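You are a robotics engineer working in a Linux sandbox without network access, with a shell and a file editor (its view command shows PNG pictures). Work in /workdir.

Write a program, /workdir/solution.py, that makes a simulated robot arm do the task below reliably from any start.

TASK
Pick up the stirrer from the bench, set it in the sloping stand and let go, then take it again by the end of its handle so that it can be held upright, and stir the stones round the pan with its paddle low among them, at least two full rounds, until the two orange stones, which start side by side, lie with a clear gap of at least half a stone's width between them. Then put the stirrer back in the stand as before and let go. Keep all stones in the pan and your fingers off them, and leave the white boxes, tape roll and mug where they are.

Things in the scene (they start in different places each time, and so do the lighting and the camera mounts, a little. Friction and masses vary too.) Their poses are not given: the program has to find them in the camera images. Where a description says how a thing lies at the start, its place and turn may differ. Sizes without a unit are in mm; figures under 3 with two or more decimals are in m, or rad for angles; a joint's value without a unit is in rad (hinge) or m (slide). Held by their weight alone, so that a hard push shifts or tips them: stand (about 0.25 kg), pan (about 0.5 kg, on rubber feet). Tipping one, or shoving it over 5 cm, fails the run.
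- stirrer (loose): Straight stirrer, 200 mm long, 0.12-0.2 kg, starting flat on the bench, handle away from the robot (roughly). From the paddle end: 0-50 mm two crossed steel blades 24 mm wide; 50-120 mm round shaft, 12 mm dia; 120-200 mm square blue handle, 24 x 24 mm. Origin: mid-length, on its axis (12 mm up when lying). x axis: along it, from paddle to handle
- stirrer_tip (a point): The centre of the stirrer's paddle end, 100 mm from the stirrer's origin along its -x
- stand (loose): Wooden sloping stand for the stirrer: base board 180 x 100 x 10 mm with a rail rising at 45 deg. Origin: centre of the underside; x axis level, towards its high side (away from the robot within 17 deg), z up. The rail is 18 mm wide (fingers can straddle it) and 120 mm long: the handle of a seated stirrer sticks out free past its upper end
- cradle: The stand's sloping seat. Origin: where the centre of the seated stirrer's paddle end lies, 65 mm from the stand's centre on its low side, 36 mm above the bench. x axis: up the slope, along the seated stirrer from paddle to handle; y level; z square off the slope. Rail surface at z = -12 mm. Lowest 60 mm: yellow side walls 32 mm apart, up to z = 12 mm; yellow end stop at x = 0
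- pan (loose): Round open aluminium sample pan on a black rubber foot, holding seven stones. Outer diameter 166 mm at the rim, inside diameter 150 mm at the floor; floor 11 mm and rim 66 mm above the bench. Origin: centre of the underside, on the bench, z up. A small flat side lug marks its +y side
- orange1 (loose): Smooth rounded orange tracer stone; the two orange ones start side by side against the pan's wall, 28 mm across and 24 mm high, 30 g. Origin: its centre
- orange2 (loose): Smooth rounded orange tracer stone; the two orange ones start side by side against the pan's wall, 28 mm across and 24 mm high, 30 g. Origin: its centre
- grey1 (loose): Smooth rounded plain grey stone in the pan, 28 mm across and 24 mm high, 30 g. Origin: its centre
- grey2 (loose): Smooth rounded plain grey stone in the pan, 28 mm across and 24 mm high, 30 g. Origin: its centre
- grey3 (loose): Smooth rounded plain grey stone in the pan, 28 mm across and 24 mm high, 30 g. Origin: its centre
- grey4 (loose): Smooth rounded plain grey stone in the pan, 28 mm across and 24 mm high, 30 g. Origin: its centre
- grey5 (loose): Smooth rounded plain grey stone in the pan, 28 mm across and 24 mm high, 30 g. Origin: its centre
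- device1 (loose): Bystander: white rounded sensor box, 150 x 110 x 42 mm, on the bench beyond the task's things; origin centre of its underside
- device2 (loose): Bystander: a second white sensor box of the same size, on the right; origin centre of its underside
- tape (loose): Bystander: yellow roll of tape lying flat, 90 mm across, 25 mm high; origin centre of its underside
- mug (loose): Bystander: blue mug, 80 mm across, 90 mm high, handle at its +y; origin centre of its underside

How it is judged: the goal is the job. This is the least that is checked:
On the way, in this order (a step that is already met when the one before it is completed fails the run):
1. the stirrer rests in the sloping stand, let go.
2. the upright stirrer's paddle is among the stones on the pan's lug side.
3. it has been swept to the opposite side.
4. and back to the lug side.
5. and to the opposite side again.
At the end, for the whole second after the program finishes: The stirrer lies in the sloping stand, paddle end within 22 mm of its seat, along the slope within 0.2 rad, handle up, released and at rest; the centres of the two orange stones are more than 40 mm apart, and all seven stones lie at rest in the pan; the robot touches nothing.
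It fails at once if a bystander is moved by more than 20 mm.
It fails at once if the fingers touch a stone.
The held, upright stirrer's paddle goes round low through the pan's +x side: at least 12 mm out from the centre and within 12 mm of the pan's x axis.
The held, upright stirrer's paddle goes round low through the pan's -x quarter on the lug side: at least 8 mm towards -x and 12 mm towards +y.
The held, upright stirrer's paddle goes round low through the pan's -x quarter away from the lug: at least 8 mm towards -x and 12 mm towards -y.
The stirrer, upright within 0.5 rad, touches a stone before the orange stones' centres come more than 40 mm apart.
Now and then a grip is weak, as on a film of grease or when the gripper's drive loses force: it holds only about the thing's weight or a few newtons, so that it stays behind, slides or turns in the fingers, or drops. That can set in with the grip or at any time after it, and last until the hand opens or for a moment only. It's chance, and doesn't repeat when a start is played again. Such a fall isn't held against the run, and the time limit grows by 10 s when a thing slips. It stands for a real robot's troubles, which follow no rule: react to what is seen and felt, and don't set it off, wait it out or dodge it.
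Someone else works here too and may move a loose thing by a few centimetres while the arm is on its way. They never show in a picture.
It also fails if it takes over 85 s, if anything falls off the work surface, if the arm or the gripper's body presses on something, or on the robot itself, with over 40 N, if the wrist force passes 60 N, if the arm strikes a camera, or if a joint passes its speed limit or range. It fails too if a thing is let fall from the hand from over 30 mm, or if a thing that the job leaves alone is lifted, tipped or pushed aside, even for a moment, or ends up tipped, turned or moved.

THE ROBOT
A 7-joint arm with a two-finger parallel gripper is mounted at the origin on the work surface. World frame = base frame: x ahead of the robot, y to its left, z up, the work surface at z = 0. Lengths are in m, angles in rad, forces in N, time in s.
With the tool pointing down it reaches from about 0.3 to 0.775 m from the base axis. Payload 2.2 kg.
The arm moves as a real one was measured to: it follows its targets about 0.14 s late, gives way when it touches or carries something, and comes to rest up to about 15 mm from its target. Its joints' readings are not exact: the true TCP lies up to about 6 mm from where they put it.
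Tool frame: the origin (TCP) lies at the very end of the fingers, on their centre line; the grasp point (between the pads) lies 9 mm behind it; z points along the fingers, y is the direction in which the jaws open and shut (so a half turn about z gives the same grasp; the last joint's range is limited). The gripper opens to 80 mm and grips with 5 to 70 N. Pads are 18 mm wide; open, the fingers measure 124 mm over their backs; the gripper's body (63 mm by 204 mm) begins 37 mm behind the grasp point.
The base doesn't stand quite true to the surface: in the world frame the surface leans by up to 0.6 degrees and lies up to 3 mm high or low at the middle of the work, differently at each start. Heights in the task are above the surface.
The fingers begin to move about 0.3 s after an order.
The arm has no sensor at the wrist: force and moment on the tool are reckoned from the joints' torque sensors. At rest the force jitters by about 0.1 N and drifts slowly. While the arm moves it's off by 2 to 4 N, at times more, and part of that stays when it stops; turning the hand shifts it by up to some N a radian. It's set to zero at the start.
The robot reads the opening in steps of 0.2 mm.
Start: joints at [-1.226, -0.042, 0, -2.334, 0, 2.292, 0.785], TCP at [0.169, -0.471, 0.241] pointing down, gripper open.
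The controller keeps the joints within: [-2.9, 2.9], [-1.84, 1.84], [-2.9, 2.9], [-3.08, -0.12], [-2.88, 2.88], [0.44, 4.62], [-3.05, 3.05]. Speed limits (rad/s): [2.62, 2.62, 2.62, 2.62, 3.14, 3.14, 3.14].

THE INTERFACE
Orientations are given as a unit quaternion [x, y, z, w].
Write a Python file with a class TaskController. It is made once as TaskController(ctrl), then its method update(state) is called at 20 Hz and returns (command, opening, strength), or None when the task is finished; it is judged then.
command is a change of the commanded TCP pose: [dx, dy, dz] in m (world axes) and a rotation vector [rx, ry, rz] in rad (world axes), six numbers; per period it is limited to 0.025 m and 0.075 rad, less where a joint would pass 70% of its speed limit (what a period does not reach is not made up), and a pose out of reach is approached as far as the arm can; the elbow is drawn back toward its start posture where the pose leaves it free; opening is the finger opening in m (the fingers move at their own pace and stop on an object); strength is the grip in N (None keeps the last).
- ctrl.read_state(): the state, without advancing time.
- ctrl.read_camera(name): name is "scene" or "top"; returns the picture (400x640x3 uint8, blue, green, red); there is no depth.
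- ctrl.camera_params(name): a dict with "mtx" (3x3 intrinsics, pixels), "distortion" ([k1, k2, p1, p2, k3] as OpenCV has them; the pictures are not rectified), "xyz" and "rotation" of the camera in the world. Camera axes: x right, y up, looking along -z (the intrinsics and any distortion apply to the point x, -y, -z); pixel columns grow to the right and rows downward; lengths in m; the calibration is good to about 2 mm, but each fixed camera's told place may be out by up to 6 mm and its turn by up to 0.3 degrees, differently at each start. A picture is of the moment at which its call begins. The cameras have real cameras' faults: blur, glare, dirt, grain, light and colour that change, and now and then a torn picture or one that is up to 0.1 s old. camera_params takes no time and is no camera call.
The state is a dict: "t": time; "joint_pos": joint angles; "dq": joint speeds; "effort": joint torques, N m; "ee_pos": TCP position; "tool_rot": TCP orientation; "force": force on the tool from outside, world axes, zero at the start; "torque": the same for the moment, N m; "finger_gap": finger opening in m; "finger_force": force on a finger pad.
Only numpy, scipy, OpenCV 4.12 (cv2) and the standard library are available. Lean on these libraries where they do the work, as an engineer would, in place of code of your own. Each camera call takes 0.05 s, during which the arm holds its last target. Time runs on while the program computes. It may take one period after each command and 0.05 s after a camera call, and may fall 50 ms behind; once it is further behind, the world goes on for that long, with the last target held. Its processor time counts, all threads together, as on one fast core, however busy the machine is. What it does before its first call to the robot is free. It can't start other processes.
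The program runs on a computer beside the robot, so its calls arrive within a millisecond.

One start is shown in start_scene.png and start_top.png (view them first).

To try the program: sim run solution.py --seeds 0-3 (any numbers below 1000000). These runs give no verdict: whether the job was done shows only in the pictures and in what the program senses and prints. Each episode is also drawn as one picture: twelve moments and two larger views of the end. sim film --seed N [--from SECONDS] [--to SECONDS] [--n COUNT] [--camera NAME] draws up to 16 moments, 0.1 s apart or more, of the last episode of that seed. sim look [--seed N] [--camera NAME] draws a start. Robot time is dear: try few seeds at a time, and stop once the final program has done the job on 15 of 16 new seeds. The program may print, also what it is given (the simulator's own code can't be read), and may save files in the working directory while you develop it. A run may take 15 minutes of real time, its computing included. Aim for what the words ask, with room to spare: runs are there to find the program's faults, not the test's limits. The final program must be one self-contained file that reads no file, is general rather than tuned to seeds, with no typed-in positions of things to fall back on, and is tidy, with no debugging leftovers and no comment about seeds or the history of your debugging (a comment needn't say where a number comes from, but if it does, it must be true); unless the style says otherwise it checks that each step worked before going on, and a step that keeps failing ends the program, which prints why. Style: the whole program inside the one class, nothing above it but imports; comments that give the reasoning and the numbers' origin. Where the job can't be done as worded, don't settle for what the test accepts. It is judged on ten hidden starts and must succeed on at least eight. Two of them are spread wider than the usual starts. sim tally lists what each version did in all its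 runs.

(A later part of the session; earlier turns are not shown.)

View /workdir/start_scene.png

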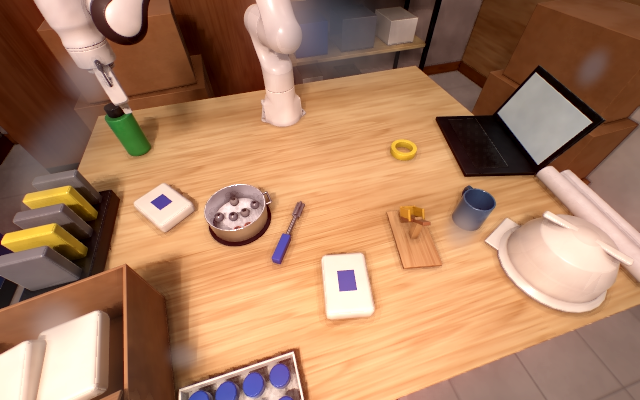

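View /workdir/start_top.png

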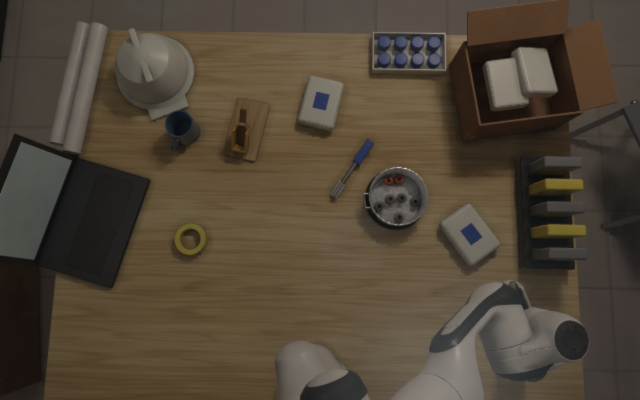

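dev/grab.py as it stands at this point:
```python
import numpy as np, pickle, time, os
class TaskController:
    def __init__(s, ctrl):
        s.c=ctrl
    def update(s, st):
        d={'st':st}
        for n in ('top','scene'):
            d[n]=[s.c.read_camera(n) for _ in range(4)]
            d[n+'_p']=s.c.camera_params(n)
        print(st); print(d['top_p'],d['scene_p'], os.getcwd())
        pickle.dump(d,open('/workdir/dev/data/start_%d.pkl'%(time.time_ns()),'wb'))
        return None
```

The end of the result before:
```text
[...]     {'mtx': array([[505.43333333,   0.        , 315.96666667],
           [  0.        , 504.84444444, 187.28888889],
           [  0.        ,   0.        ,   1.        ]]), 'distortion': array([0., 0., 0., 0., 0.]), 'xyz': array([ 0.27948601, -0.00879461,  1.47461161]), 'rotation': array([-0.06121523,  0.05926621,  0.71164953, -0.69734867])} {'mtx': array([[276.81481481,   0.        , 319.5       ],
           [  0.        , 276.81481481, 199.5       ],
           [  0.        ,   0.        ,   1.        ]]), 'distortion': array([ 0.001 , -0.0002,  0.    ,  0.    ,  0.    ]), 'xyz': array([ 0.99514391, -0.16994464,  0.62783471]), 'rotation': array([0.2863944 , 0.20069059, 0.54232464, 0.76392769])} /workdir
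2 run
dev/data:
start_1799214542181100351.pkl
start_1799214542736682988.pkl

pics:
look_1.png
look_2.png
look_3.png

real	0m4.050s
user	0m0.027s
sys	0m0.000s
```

```bash
cd /workdir; sed -i '/print(st)/d' dev/grab.py; sim run dev/grab.py --seeds 2-23 | tail -2; cd dev/data; i=0; for f in $(ls start_1*.pkl | sort); do mv $f s$(printf %02d $i).pkl; i=$((i+1)); done; cd ..; cat > common.py <<'E'
import numpy as np, cv2, pickle, glob
from scipy.spatial.transform import Rotation as Rot
def load(i): return pickle.load(open('/workdir/dev/data/s%02d.pkl'%i,'rb'))
def proj(p,P):
    R=Rot.from_quat(p['rotation']).as_matrix()@np.diag([1,-1,-1])
    c=(np.asarray(P,float)-p['xyz'])@R
    uv=c[...,:2]/c[...,2:]
    r2=(uv**2).sum(-1,keepdims=True);k=p['distortion']
    uv=uv*(1+k[0]*r2+k[1]*r2*r2)
    return uv*[p['mtx'][0,0],p['mtx'][1,1]]+p['mtx'][:2,2]
def ortho(img,p,z,x0=.2,x1=.9,y0=-.5,y1=.5,res=.002):
    X,Y=np.meshgrid(np.arange(x1,x0,-res),np.arange(y1,y0,-res),indexing='ij')
    uv=proj(p,np.dstack([X,Y,0*X+z])).astype(np.float32)
    return cv2.remap(img,uv[...,0],uv[...,1],cv2.INTER_CUBIC)
def tile(ims,n):
    ims=list(ims)
    while len(ims)%n: ims.append(0*ims[0])
    return np.vstack([np.hstack(ims[i:i+n]) for i in range(0,len(ims),n)])
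E
python3 -c "
from common import *
for k in range(2):
  cv2.imwrite('m%d.png'%k,tile([ortho(load(i)['top'][0],load(i)['top_p'],0.02) for i in range(12*k,12*k+12)],3))
"
```

View /workdir/dev/m0.png

View /workdir/dev/m1.png

```text
  peaks (forces smoothed over 0.04 s; joint_speed as a share of its limit): {'wrist_N': 0.07, 'joint_speed': 0.0}
22 run
```

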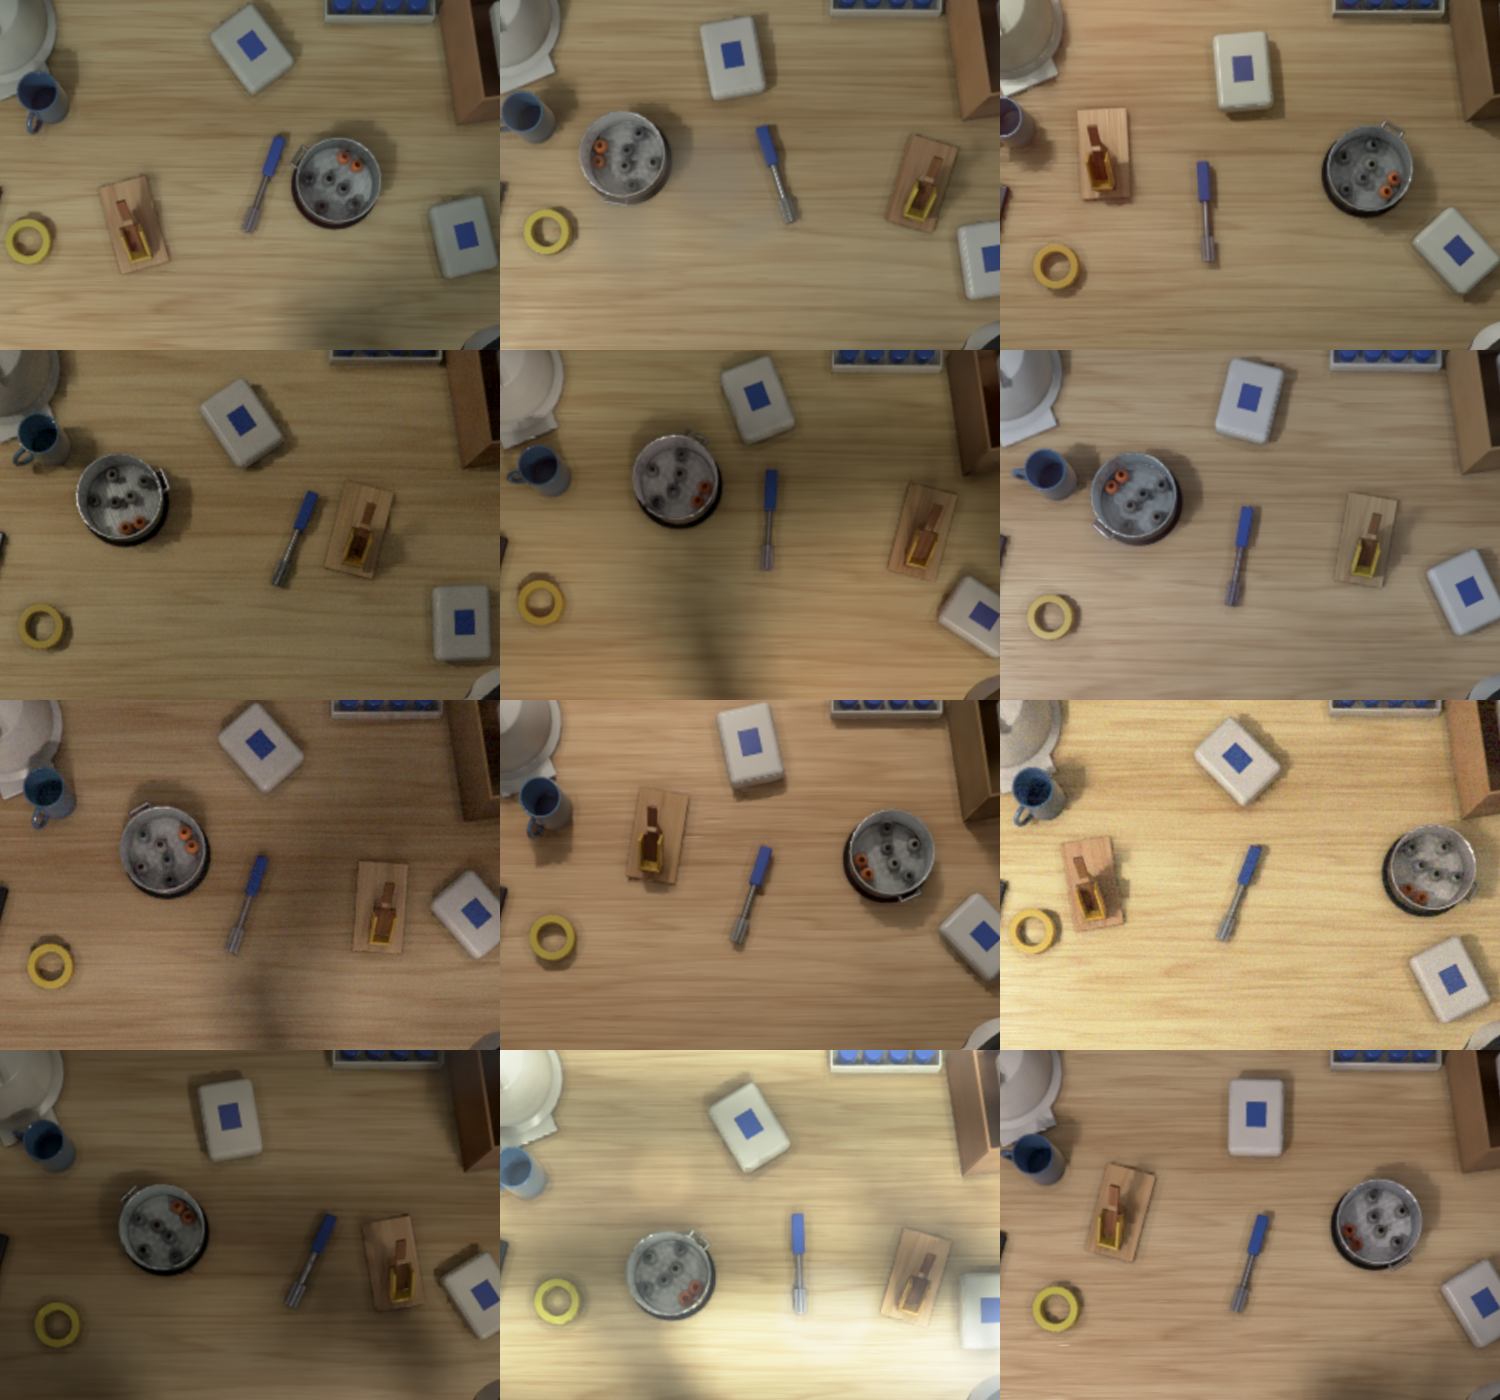

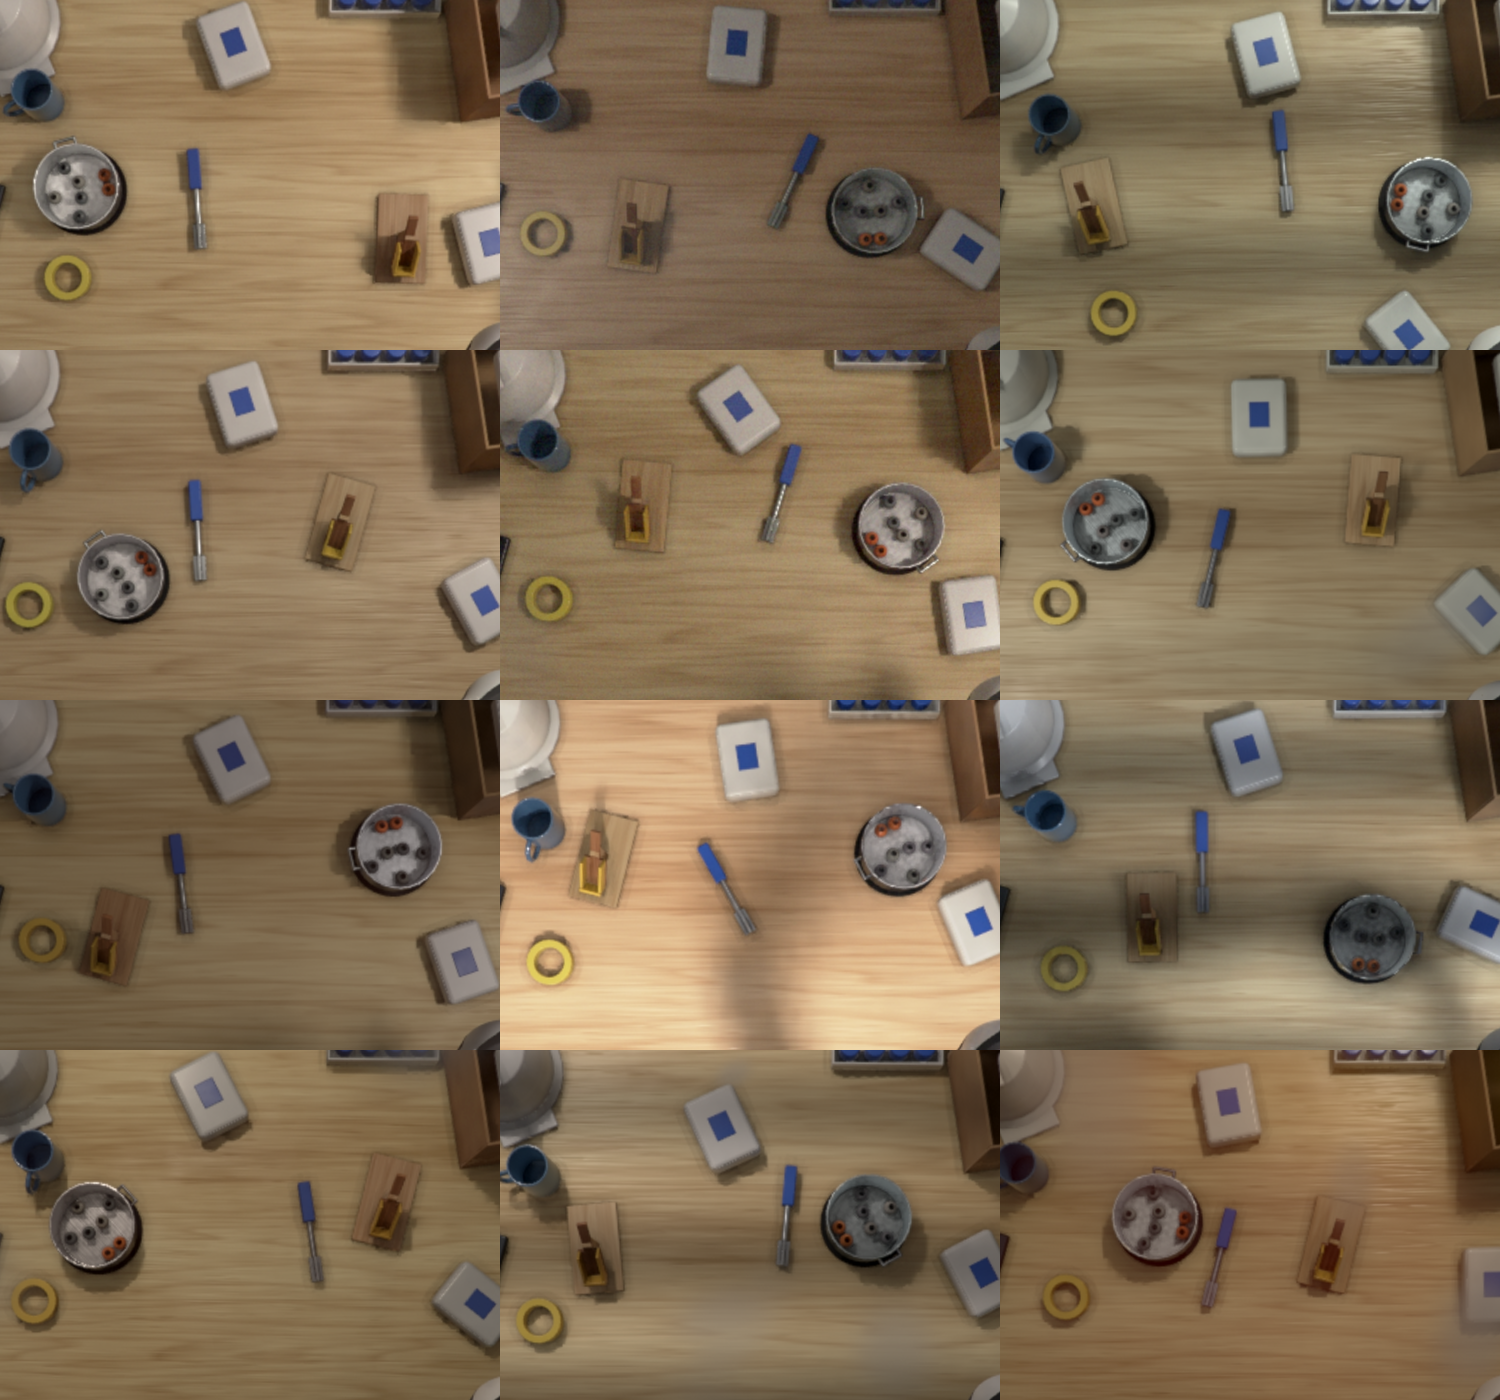

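```bash
cd /workdir/dev; cat > z.py <<'E'
from common import *
px={0:(135,222),1:(422,183),2:(103,155),5:(366,188),7:(157,135),12:(402,238),15:(340,172),16:(143,155),17:(373,150),19:(105,158)}
ims=[]
for i,(u,v) in px.items():
    d=load(i);P=[.9-v*.002,.5-u*.002,.04]
    for n in('top','scene'):
        c=proj(d[n+'_p'],P).astype(int);im=np.mean(d[n],0)[c[1]-36:c[1]+36,c[0]-36:c[0]+36]
        im=np.clip(im*150/np.median(im[...,1]),0,255).astype(np.uint8)
        ims.append(cv2.resize(im,None,fx=5.5,fy=5.5,interpolation=cv2.INTER_CUBIC))
cv2.imwrite('m0.png',tile(ims,4))
E
python3 z.py
cat > dyn.py <<'E'
import numpy as np, pickle
from scipy.spatial.transform import Rotation as Rot
class TaskController:
    def __init__(s,c):
        s.c=c;s.g=s.run();s.log=[];s.op=.08;s.im=[]
    def update(s,st):
        s.st=st
        r=next(s.g,None)
        s.log.append((st,s.p.copy(),s.R.as_quat()))
        if r is None: pickle.dump((s.log,s.im),open('/workdir/dev/data/dyn.pkl','wb'))
        return r
    def mv(s,p,R,T,w=1.):
        p0,R0=s.p,s.R;rv=(R*R0.inv()).as_rotvec();n=int(T*20)
        for i in range(1,n+1+int(w*20)):
            a=min(i/n,1);a=a**3*(10-15*a+6*a*a)
            pn=p0+a*(np.array(p)-p0);Rn=Rot.from_rotvec(a*rv)*R0
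            c=np.r_[pn-s.p,(Rn*s.R.inv()).as_rotvec()];s.p,s.R=pn,Rn
            yield c,s.op,40
    def run(s):
        s.p=s.st['ee_pos'];s.R=Rot.from_quat(s.st['tool_rot'])
        D=Rot.from_euler('x',np.pi);T=Rot.from_euler('y',-np.pi/4)*D
        yield from s.mv([.5,-.05,.25],D,2)
        yield from s.mv([.55,.2,.25],T,1.5)
        for d in ([.005,0,0],[0,.005,0],[0,0,.005],[0,-.01,0],[0,0,-.02]):
            yield from s.mv(s.p+d,T,.4,.6)
        s.op=0
        yield from s.mv([.36,0,.2],D,1.5,0)
        yield from s.mv([.36,0,.03],D,1.2)
        f0=s.st['force'][2]
        for i in range(80):
            s.p=s.p+[0,0,-.001]
            yield np.array([0,0,-.001,0,0,0]),0,40
            if s.st['force'][2]-f0>14:break
        yield from s.mv(s.p,D,.5,0)
        yield from s.mv([.36,0,.05],D,1)
E
cd ..; sim run dev/dyn.py --seeds 2; cd dev; python3 -c "
from common import *
np.set_printoptions(precision=1,suppress=True,linewidth=200)
L,_=pickle.load(open('data/dyn.pkl','rb'))
for st,p,q in L[::4]:
  print('%.2f'%st['t'],p*1e3,(st['ee_pos']-p)*1e3,np.degrees((Rot.from_quat(st['tool_rot'])*Rot.from_quat(q).inv()).as_rotvec()),st['force'],st['torque']*10,'%.1f %.1f'%(st['finger_gap']*1e3,st['finger_force']))
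"
```

View /workdir/dev/m0.png

```text
seed 2: ran (20.0 s)
  peaks (forces smoothed over 0.04 s; joint_speed as a share of its limit): {'wrist_N': 17.68, 'joint_speed': 0.7}
seed 2 drawn, picture: /workdir/pics/film_25_2.png
1 run
0.00 [ 169.1 -470.5  241.5] [-0.  -0.1 -0. ] [-0. -0. -0.] [0. 0. 0.] [ 0.   0.1 -0. ] 80.6 0.0
0.20 [ 174.3 -463.8  241.6] [-5.3 -6.7 -0.1] [-0.  -0.  -1.1] [-0.3 -0.2 -0.1] [-0.1  0.1 -0.1] 80.6 0.0
0.40 [ 195.1 -437.4  242.1] [-19.9 -28.7  -2.9] [ 0.3  0.1 -4.6] [-1.3 -1.5  0.7] [-0.7  1.1  0.4] 80.1 0.0
0.60 [ 234.5 -387.4  243.1] [-34.4 -55.7  -8.6] [ 0.9  0.6 -8.4] [-0.9 -2.1 -0.5] [-0.9  0.7  0.5] 79.9 0.0
0.80 [ 288.7 -318.5  244.5] [-43.1 -74.7  -9.2] [  1.    1.1 -11.3] [-1.1 -2.1 -0.7] [-0.4 -0.2  0.4] 79.9 0.0
1.00 [ 350.  -240.6  246.1] [-45.  -79.1  -6.9] [  0.7   1.  -12.8] [-0.5 -1.5  0. ] [-0.1 -0.4  0.2] 79.9 0.0
1.20 [ 408.9 -165.7  247.6] [-43.9 -70.5  -4.8] [  0.    0.8 -12.4] [ 0.5 -0.3  1.1] [-0.7 -1.9 -0.3] 79.9 0.0
1.40 [ 456.4 -105.4  248.9] [-45.4 -51.9  -3.1] [ -0.9   0.5 -10.3] [ 0.3  0.5 -0.6] [ 1.4 -0.2  0. ] 79.9 0.0
1.60 [486.6 -67.  249.7] [-36.6 -29.    2.7] [-0.9 -0.6 -7.3] [-0.4  0.7  0.5] [ 1.7 -0.4 -0.5] 79.9 0.0
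1.80 [498.8 -51.6 250. ] [-19.9  -9.3   2.4] [-0.4 -0.9 -3.9] [-1.  -0.  -0.5] [ 1.8 -0.8 -0.9] 79.9 0.0
2.00 [500. -50. 250.] [-6.8  2.2 -1.2] [ 0.1 -0.7 -1.6] [-0.   1.1 -0.2] [ 0.6 -0.4 -0.5] 79.9 0.0
2.20 [500. -50. 250.] [-3.9  2.1 -2.5] [ 0.3 -0.5 -1.1] [-0.7  0.3  0. ] [-0.4 -0.1 -0.7] 79.9 0.0
2.40 [500. -50. 250.] [-3.9  1.1 -2.1] [ 0.3 -0.5 -1.1] [-0.7  0.9  0.2] [-0.6  0.2 -0.7] 79.9 0.0
2.60 [500. -50. 250.] [-3.9  1.5 -1.9] [ 0.3 -0.5 -1. ] [-0.7  0.9 -0.2] [-0.2 -0.1 -0.6] 79.9 0.0
2.80 [500. -50. 250.] [-4.   1.5 -1.7] [ 0.4 -0.6 -0.9] [-0.4  0.8 -0.1] [-0.2  0.3 -0.6] 79.9 0.0
3.00 [500.  -49.9 250. ] [-4.   1.4 -1.5] [ 0.4 -0.6 -0.9] [-0.4  0.8 -0.3] [ 0.1  0.2 -0.4] 79.9 0.0
3.20 [501.8 -41.1 250. ] [-5.7 -6.9 -1.3] [ 0.4  1.  -0.8] [-0.3  0.2 -0.3] [-0.1  0.1 -0.3] 79.9 0.0
3.40 [508.2  -9.2 250. ] [ -5.9 -30.8   0.6] [0.3 5.2 0.1] [ 0.6 -1.   0.1] [-0.6  1.4  0.6] 79.9 0.0
3.60 [518.8  44.1 250. ] [ -0.4 -53.6  -1.4] [-0.1  8.8  0.6] [ 0.7 -2.2  1.6] [-1.9  2.8  0.1] 79.9 0.0
3.80 [531.2 105.9 250. ] [  1.6 -57.   -4. ] [ 0.1 10.3  0.6] [-0.2 -0.5  1.1] [-0.8  4.7 -0.5] 79.9 0.0
4.00 [541.8 159.2 250. ] [ -7.2 -50.2  -0.2] [-1.1 10.1  0.5] [0.2 1.  0.1] [1.9 7.8 1.2] 79.9 0.0
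4.20 [548.2 191.1 250. ] [-17.9 -51.5   0.6] [-1.8 10.1  0.2] [-1.4 -0.   1.4] [-0.2  9.  -0.6] 79.9 0.0
4.40 [550.  199.9 250. ] [-18.  -44.6  -0.3] [-1.6  7.7 -0.3] [0.9 0.6 1.2] [ 0.2 10.6  1.7] 79.9 0.0
4.60 [550. 200. 250.] [-12.1 -38.5  -0. ] [-0.9  6.5 -0.3] [0.1 1.  1.6] [-0.8 10.1 -0.1] 79.9 0.0
4.80 [550. 200. 250.] [-10.  -37.8  -0.1] [-0.8  6.4 -0.2] [0.1 0.8 1.5] [-0.9 10.2 -0. ] 79.9 0.0
5.00 [550. 200. 250.] [-10.  -37.5  -0.1] [-0.8  6.4 -0.2] [0.2 0.8 1.5] [-0.7 10.4 -0.1] 79.9 0.0
5.20 [550. 200. 250.] [-10.1 -37.5  -0.2] [-0.8  6.4 -0.2] [0.3 0.8 1.5] [-0.9 10.4  0.2] 79.9 0.0
5.40 [550. 200. 250.] [-10.  -37.5  -0.2] [-0.8  6.4 -0.2] [0.2 0.8 1.6] [-1.  10.4  0.1] 79.9 0.0
5.60 [551.4 200.  250. ] [-11.4 -37.6  -0.2] [-0.8  6.4 -0.2] [0.1 0.8 1.6] [-1.1 10.4  0. ] 79.9 0.0
5.80 [554.9 200.  250. ] [-13.8 -37.6   0.4] [-0.8  6.4 -0.2] [-0.2  0.8  1.8] [-1.2 10.4 -0.4] 79.9 0.0
6.00 [555. 200. 250.] [-11.2 -37.7   0.6] [-0.6  6.3 -0.3] [-0.6  1.2  1.8] [-1.1 10.  -0.7] 79.9 0.0
6.20 [555. 200. 250.] [-10.4 -37.5  -0.1] [-0.6  6.4 -0.3] [-0.4  1.3  1.8] [-1.4 10.3 -0.7] 79.9 0.0
6.40 [555. 200. 250.] [-10.3 -37.4  -0.2] [-0.6  6.4 -0.3] [-0.3  1.1  1.9] [-1.2 10.4 -0.7] 79.9 0.0
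6.60 [555.  201.4 250. ] [-10.3 -38.8  -0.3] [-0.6  6.4 -0.3] [-0.5  1.   1.8] [-1.2 10.2 -0.7] 79.9 0.0
6.80 [555.  204.9 250. ] [-10.4 -40.7  -0.1] [-0.7  6.3 -0.1] [0.5 0.3 1.2] [-0.7 10.2  0.2] 79.9 0.0
7.00 [555. 205. 250.] [-10.6 -37.4   0.1] [-0.7  6.3  0.2] [0.3 0.3 1.4] [-0.8 10.5  0.3] 79.9 0.0
7.20 [555. 205. 250.] [-10.4 -37.1  -0. ] [-0.7  6.3  0.2] [-0.1  0.3  1.6] [-0.8 10.2 -0. ] 79.9 0.0
7.40 [555. 205. 250.] [-10.3 -37.4  -0.1] [-0.7  6.3  0.2] [-0.2  0.6  1.5] [-1.  10.4 -0.4] 79.9 0.0
7.60 [555.  205.  251.4] [-10.3 -37.4  -1.5] [-0.7  6.3  0.2] [-0.3  0.7  1.6] [-0.9 10.3 -0.4] 79.9 0.0
7.80 [555.  205.  254.9] [ -9.7 -37.1  -4.4] [-0.7  6.2  0.2] [-0.6  0.8  0.8] [-0.8  9.8 -0.6] 79.9 0.0
8.00 [555. 205. 255.] [ -8.7 -36.3  -3.1] [-0.4  6.1 -0. ] [-0.5  0.3  0.7] [-0.4  9.7 -0.6] 79.9 0.0
8.20 [555. 205. 255.] [ -8.6 -36.1  -2.9] [-0.3  6.1 -0.1] [-0.5  0.5  0.8] [-0.1 10.1 -0.5] 79.9 0.0
8.40 [555. 205. 255.] [ -8.6 -36.2  -2.9] [-0.3  6.1 -0.1] [-0.5  0.5  0.8] [-0.2  9.8 -0.6] 79.9 0.0
8.60 [555.  202.2 255. ] [ -8.6 -33.5  -3. ] [-0.3  6.1 -0.1] [-0.5  0.5  0.7] [-0.2 10.2 -0.3] 79.9 0.0
8.80 [555.  195.2 255. ] [ -7.6 -29.5  -3. ] [-0.3  6.1 -0.4] [0.1 0.8 0.7] [ 0.  10.1  0.1] 79.9 0.0
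9.00 [555. 195. 255.] [ -5.7 -35.8  -2.9] [-0.4  6.1 -0.9] [0.4 1.5 0.4] [-0.5 10.  -0.4] 79.9 0.0
9.20 [555. 195. 255.] [ -5.5 -36.4  -2.8] [-0.4  6.1 -0.9] [0.  1.5 0.3] [-0.1  9.9 -0.4] 79.9 0.0
9.40 [555. 195. 255.] [ -5.7 -35.7  -2.9] [-0.4  6.1 -0.8] [0.1 1.1 0.3] [-0.1 10.  -0.2] 79.9 0.0
9.60 [555.  195.  249.5] [ -5.6 -35.7   2.6] [-0.5  6.1 -0.9] [0.  1.  0.4] [-0.2  9.8 -0.1] 79.9 0.0
9.80 [555.  195.  235.3] [ -7.  -36.6  13.6] [-0.9  6.  -0.5] [-0.1  1.   1.6] [-0.6  9.7 -0.5] 79.9 0.0
10.00 [555. 195. 235.] [-10.8 -38.2   1.4] [-1.   6.5 -0.5] [-0.4  0.1  0.3] [-0.1 10.6 -0.3] 79.9 0.0
10.20 [555. 195. 235.] [-10.2 -38.2  -1.6] [-0.9  6.7 -0.5] [-0.3  0.2  0.2] [ 0.4  9.8 -0.3] 79.9 0.0
10.40 [555. 195. 235.] [ -9.6 -37.6  -0.8] [-0.9  6.6 -0.4] [-0.5  0.  -0.3] [ 0.7  9.4 -0.3] 79.9 0.0
10.60 [553.3 193.3 234.7] [ -7.9 -35.9  -0.5] [-0.9  6.2 -0.4] [-0.6 -0.1 -0.4] [ 0.8  9.5 -0.3] 79.9 0.0
10.80 [538.1 178.1 232. ] [  8.  -22.1   2.4] [-0.7  2.9 -0.7] [-0.6  0.6 -0. ] [0.8 9.1 0. ] 79.9 0.0
11.00 [504.  144.  225.8] [37.7  2.1  0.2] [-0.3 -0.7 -0.9] [1.  0.7 0.1] [0.7 8.8 0.9] 64.4 0.0
11.20 [457.5  97.5 217.5] [65.  18.8 -0.5] [-0.4 -5.1 -0.9] [0.8 2.3 0.4] [0.4 6.5 0.2] 44.3 0.0
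11.40 [411.   51.  209.2] [68.6 16.5  0.8] [-2.1 -5.7 -1. ] [0.2 1.8 0.3] [ 0.   4.6 -0.3] 24.4 0.0
11.60 [376.9  16.9 203. ] [51.6  3.5  3.5] [-2.4 -3.3 -0.8] [ 0.2  1.3 -0.4] [-0.4  3.   0. ] 4.3 0.0
11.80 [361.7   1.7 200.3] [ 29.8 -10.3   2.4] [-2.   0.3 -0.4] [1.4 0.8 1.3] [-1.6  2.2  1.3] 0.4 0.0
12.00 [360.    0.  199.9] [ 16.5 -21.5  -0.5] [-1.8  2.9 -0.4] [1.2 0.6 0.7] [-0.7  0.7  0.9] 0.4 0.0
12.20 [360.   0. 189.] [ 14.1 -22.8   9.2] [-1.6  3.4 -0.3] [1.7 0.6 0.3] [-0.  -0.2  1.1] 0.4 0.0
12.40 [360.    0.  153.2] [ 10.9 -20.9  39. ] [-1.3  3.2 -0.2] [1.1 0.2 2.1] [-0.3  0.1  0.8] 0.4 0.0
12.60 [360.    0.  101.8] [  8.2 -19.4  61.2] [-0.8  2.1 -0.2] [-0.4 -0.2  0.9] [ 0.1 -0.3 -0.1] 0.4 0.0
12.80 [360.    0.   55.9] [  6.7 -18.4  58. ] [-0.5  2.  -0.3] [-0.7  0.4  0.5] [-0.2 -0.3 -0.3] 0.4 0.0
13.00 [360.    0.   32.7] [  2.2 -18.6  32.5] [-0.8  2.6 -0.2] [-0.2  0.6 -0.1] [-0.4 -0.2 -0.1] 0.4 0.0
13.20 [360.   0.  30.] [  1.  -19.4   7.5] [-1.2  3.5 -0.1] [-1.   0.3 -0.1] [-0.2 -1.  -0.8] 0.4 0.0
13.40 [360.   0.  30.] [  3.6 -20.1   2.6] [-1.3  3.6 -0.2] [-1.1  0.1  1.2] [-0.2 -1.4 -0.8] 0.4 0.0
13.60 [360.   0.  30.] [  4.8 -20.2   3. ] [-1.2  3.5 -0.2] [-1.6  0.2  0.5] [ 0.1 -1.4 -1.2] 0.4 0.0
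13.80 [360.   0.  30.] [  4.8 -20.    2.9] [-1.1  3.5 -0.3] [-1.3  0.2  0.2] [ 0.1 -1.1 -0.8] 0.4 0.0
14.00 [360.   0.  30.] [  4.7 -19.9   2.9] [-1.   3.5 -0.3] [-1.2  0.1  0.1] [ 0.2 -1.1 -0.8] 0.4 0.0
14.20 [360.   0.  29.] [  4.7 -19.9   3.8] [-1.   3.5 -0.3] [-1.   0.2  0.2] [ 0.3 -1.  -0.9] 0.4 0.0
14.40 [360.   0.  25.] [  4.7 -19.7   7.8] [-0.9  3.5 -0.4] [-0.9  0.2  0.2] [ 0.2 -0.9 -0.7] 0.4 0.0
14.60 [360.   0.  21.] [  5.1 -19.5  11. ] [-0.8  3.3 -0.4] [-0.6  0.6  0.6] [-0.2 -0.7 -0.5] 0.4 0.0
14.80 [360.   0.  17.] [  4.3 -19.6  11.6] [-0.8  3.3 -0.4] [-0.3  0.6  0.2] [-0.1 -0.7 -0.2] 0.4 0.0
15.00 [360.   0.  13.] [  3.6 -19.6  11.4] [-0.9  3.3 -0.4] [-0.2  1.   0.7] [-0.4 -0.6 -0.3] 0.4 0.0
15.20 [360.   0.   9.] [  3.7 -19.7  11.4] [-0.9  3.3 -0.4] [-1.   1.   0.9] [-0.7 -1.  -0.9] 0.4 0.0
15.40 [360.   0.   5.] [  3.8 -19.8  11.5] [-0.9  3.3 -0.4] [-0.   1.1  1.3] [-0.9 -0.6 -0. ] 0.4 0.0
15.60 [360.   0.   1.] [  3.8 -19.9  11.5] [-0.9  3.4 -0.4] [-0.6  1.6  1.8] [-1.7 -0.6 -0.6] 0.4 0.0
15.80 [360.   0.  -3.] [  3.9 -20.   11.6] [-0.9  3.4 -0.4] [-0.7  1.5  1.3] [-1.2 -0.8 -0.5] 0.4 0.0
16.00 [360.   0.  -7.] [  3.9 -20.1  11.6] [-0.9  3.4 -0.4] [-0.8  1.6  2.2] [-2.  -0.9 -0.6] 0.4 0.0
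16.20 [360.   0. -10.] [  4.  -20.1  10.7] [-1.   3.4 -0.3] [-5.   2.  17.7] [ 0.2 11.7 -0. ] 0.4 8.4
16.40 [360.   0. -10.] [  4.1 -20.1  10.7] [-0.9  3.3 -0.4] [-7.1  1.7 17.5] [-0.1 16.3  0.1] 0.4 7.8
16.60 [360.   0. -10.] [  4.1 -20.1  10.7] [-0.9  3.3 -0.4] [-7.2  1.7 17.9] [-0.2 16.4  0. ] 0.4 8.0
16.80 [360.    0.   -8.4] [  4.1 -20.1   9.1] [-0.9  3.3 -0.4] [-7.2  1.7 18.1] [ 0.1 16.3 -0.1] 0.4 8.1
17.00 [360.    0.    4.1] [  4.2 -20.1  -3.3] [-0.9  3.3 -0.3] [-6.   1.2 12.2] [-0.8 13.3  0.1] 0.4 5.3
17.20 [360.    0.   25.6] [  5.2 -19.9 -23.1] [-0.9  3.4 -0.1] [-0.9  1.2 -0.4] [-0.3 -0.8 -0.6] 0.4 0.0
17.40 [360.    0.   43.8] [  9.5 -19.1 -27.2] [-0.7  3.6  0.3] [-0.8  1.  -1.8] [ 1.4 -1.  -0.5] 0.4 0.0
17.60 [360.    0.   49.9] [ 15.7 -19.6 -12.5] [-0.6  3.4  0.5] [ 0.3  0.2 -0.9] [ 1.3 -1.  -0.1] 0.4 0.0
17.80 [360.   0.  50.] [ 16.2 -19.3  -3. ] [-0.5  3.1  0.6] [-0.1  0.5 -0.9] [ 1.1 -0.7 -0.1] 0.4 0.0
18.00 [360.   0.  50.] [ 14.1 -19.2  -3.2] [-0.5  3.3  0.6] [ 0.5  0.5 -0.8] [ 0.5 -0.3  0.3] 0.4 0.0
18.20 [360.   0.  50.] [ 13.7 -19.5  -3.3] [-0.5  3.3  0.6] [ 0.6  0.7 -0.2] [ 0.3 -0.2  0.3] 0.4 0.0
18.40 [360.   0.  50.] [ 13.7 -20.1  -3.3] [-0.6  3.3  0.6] [0.5 1.1 0. ] [-0.1 -0.3  0.4] 0.4 0.0
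18.60 [360.   0.  50.] [ 13.7 -20.6  -3.3] [-0.6  3.3  0.6] [ 0.4  1.4 -0.2] [-0.1 -0.5  0.1] 0.4 0.0
```

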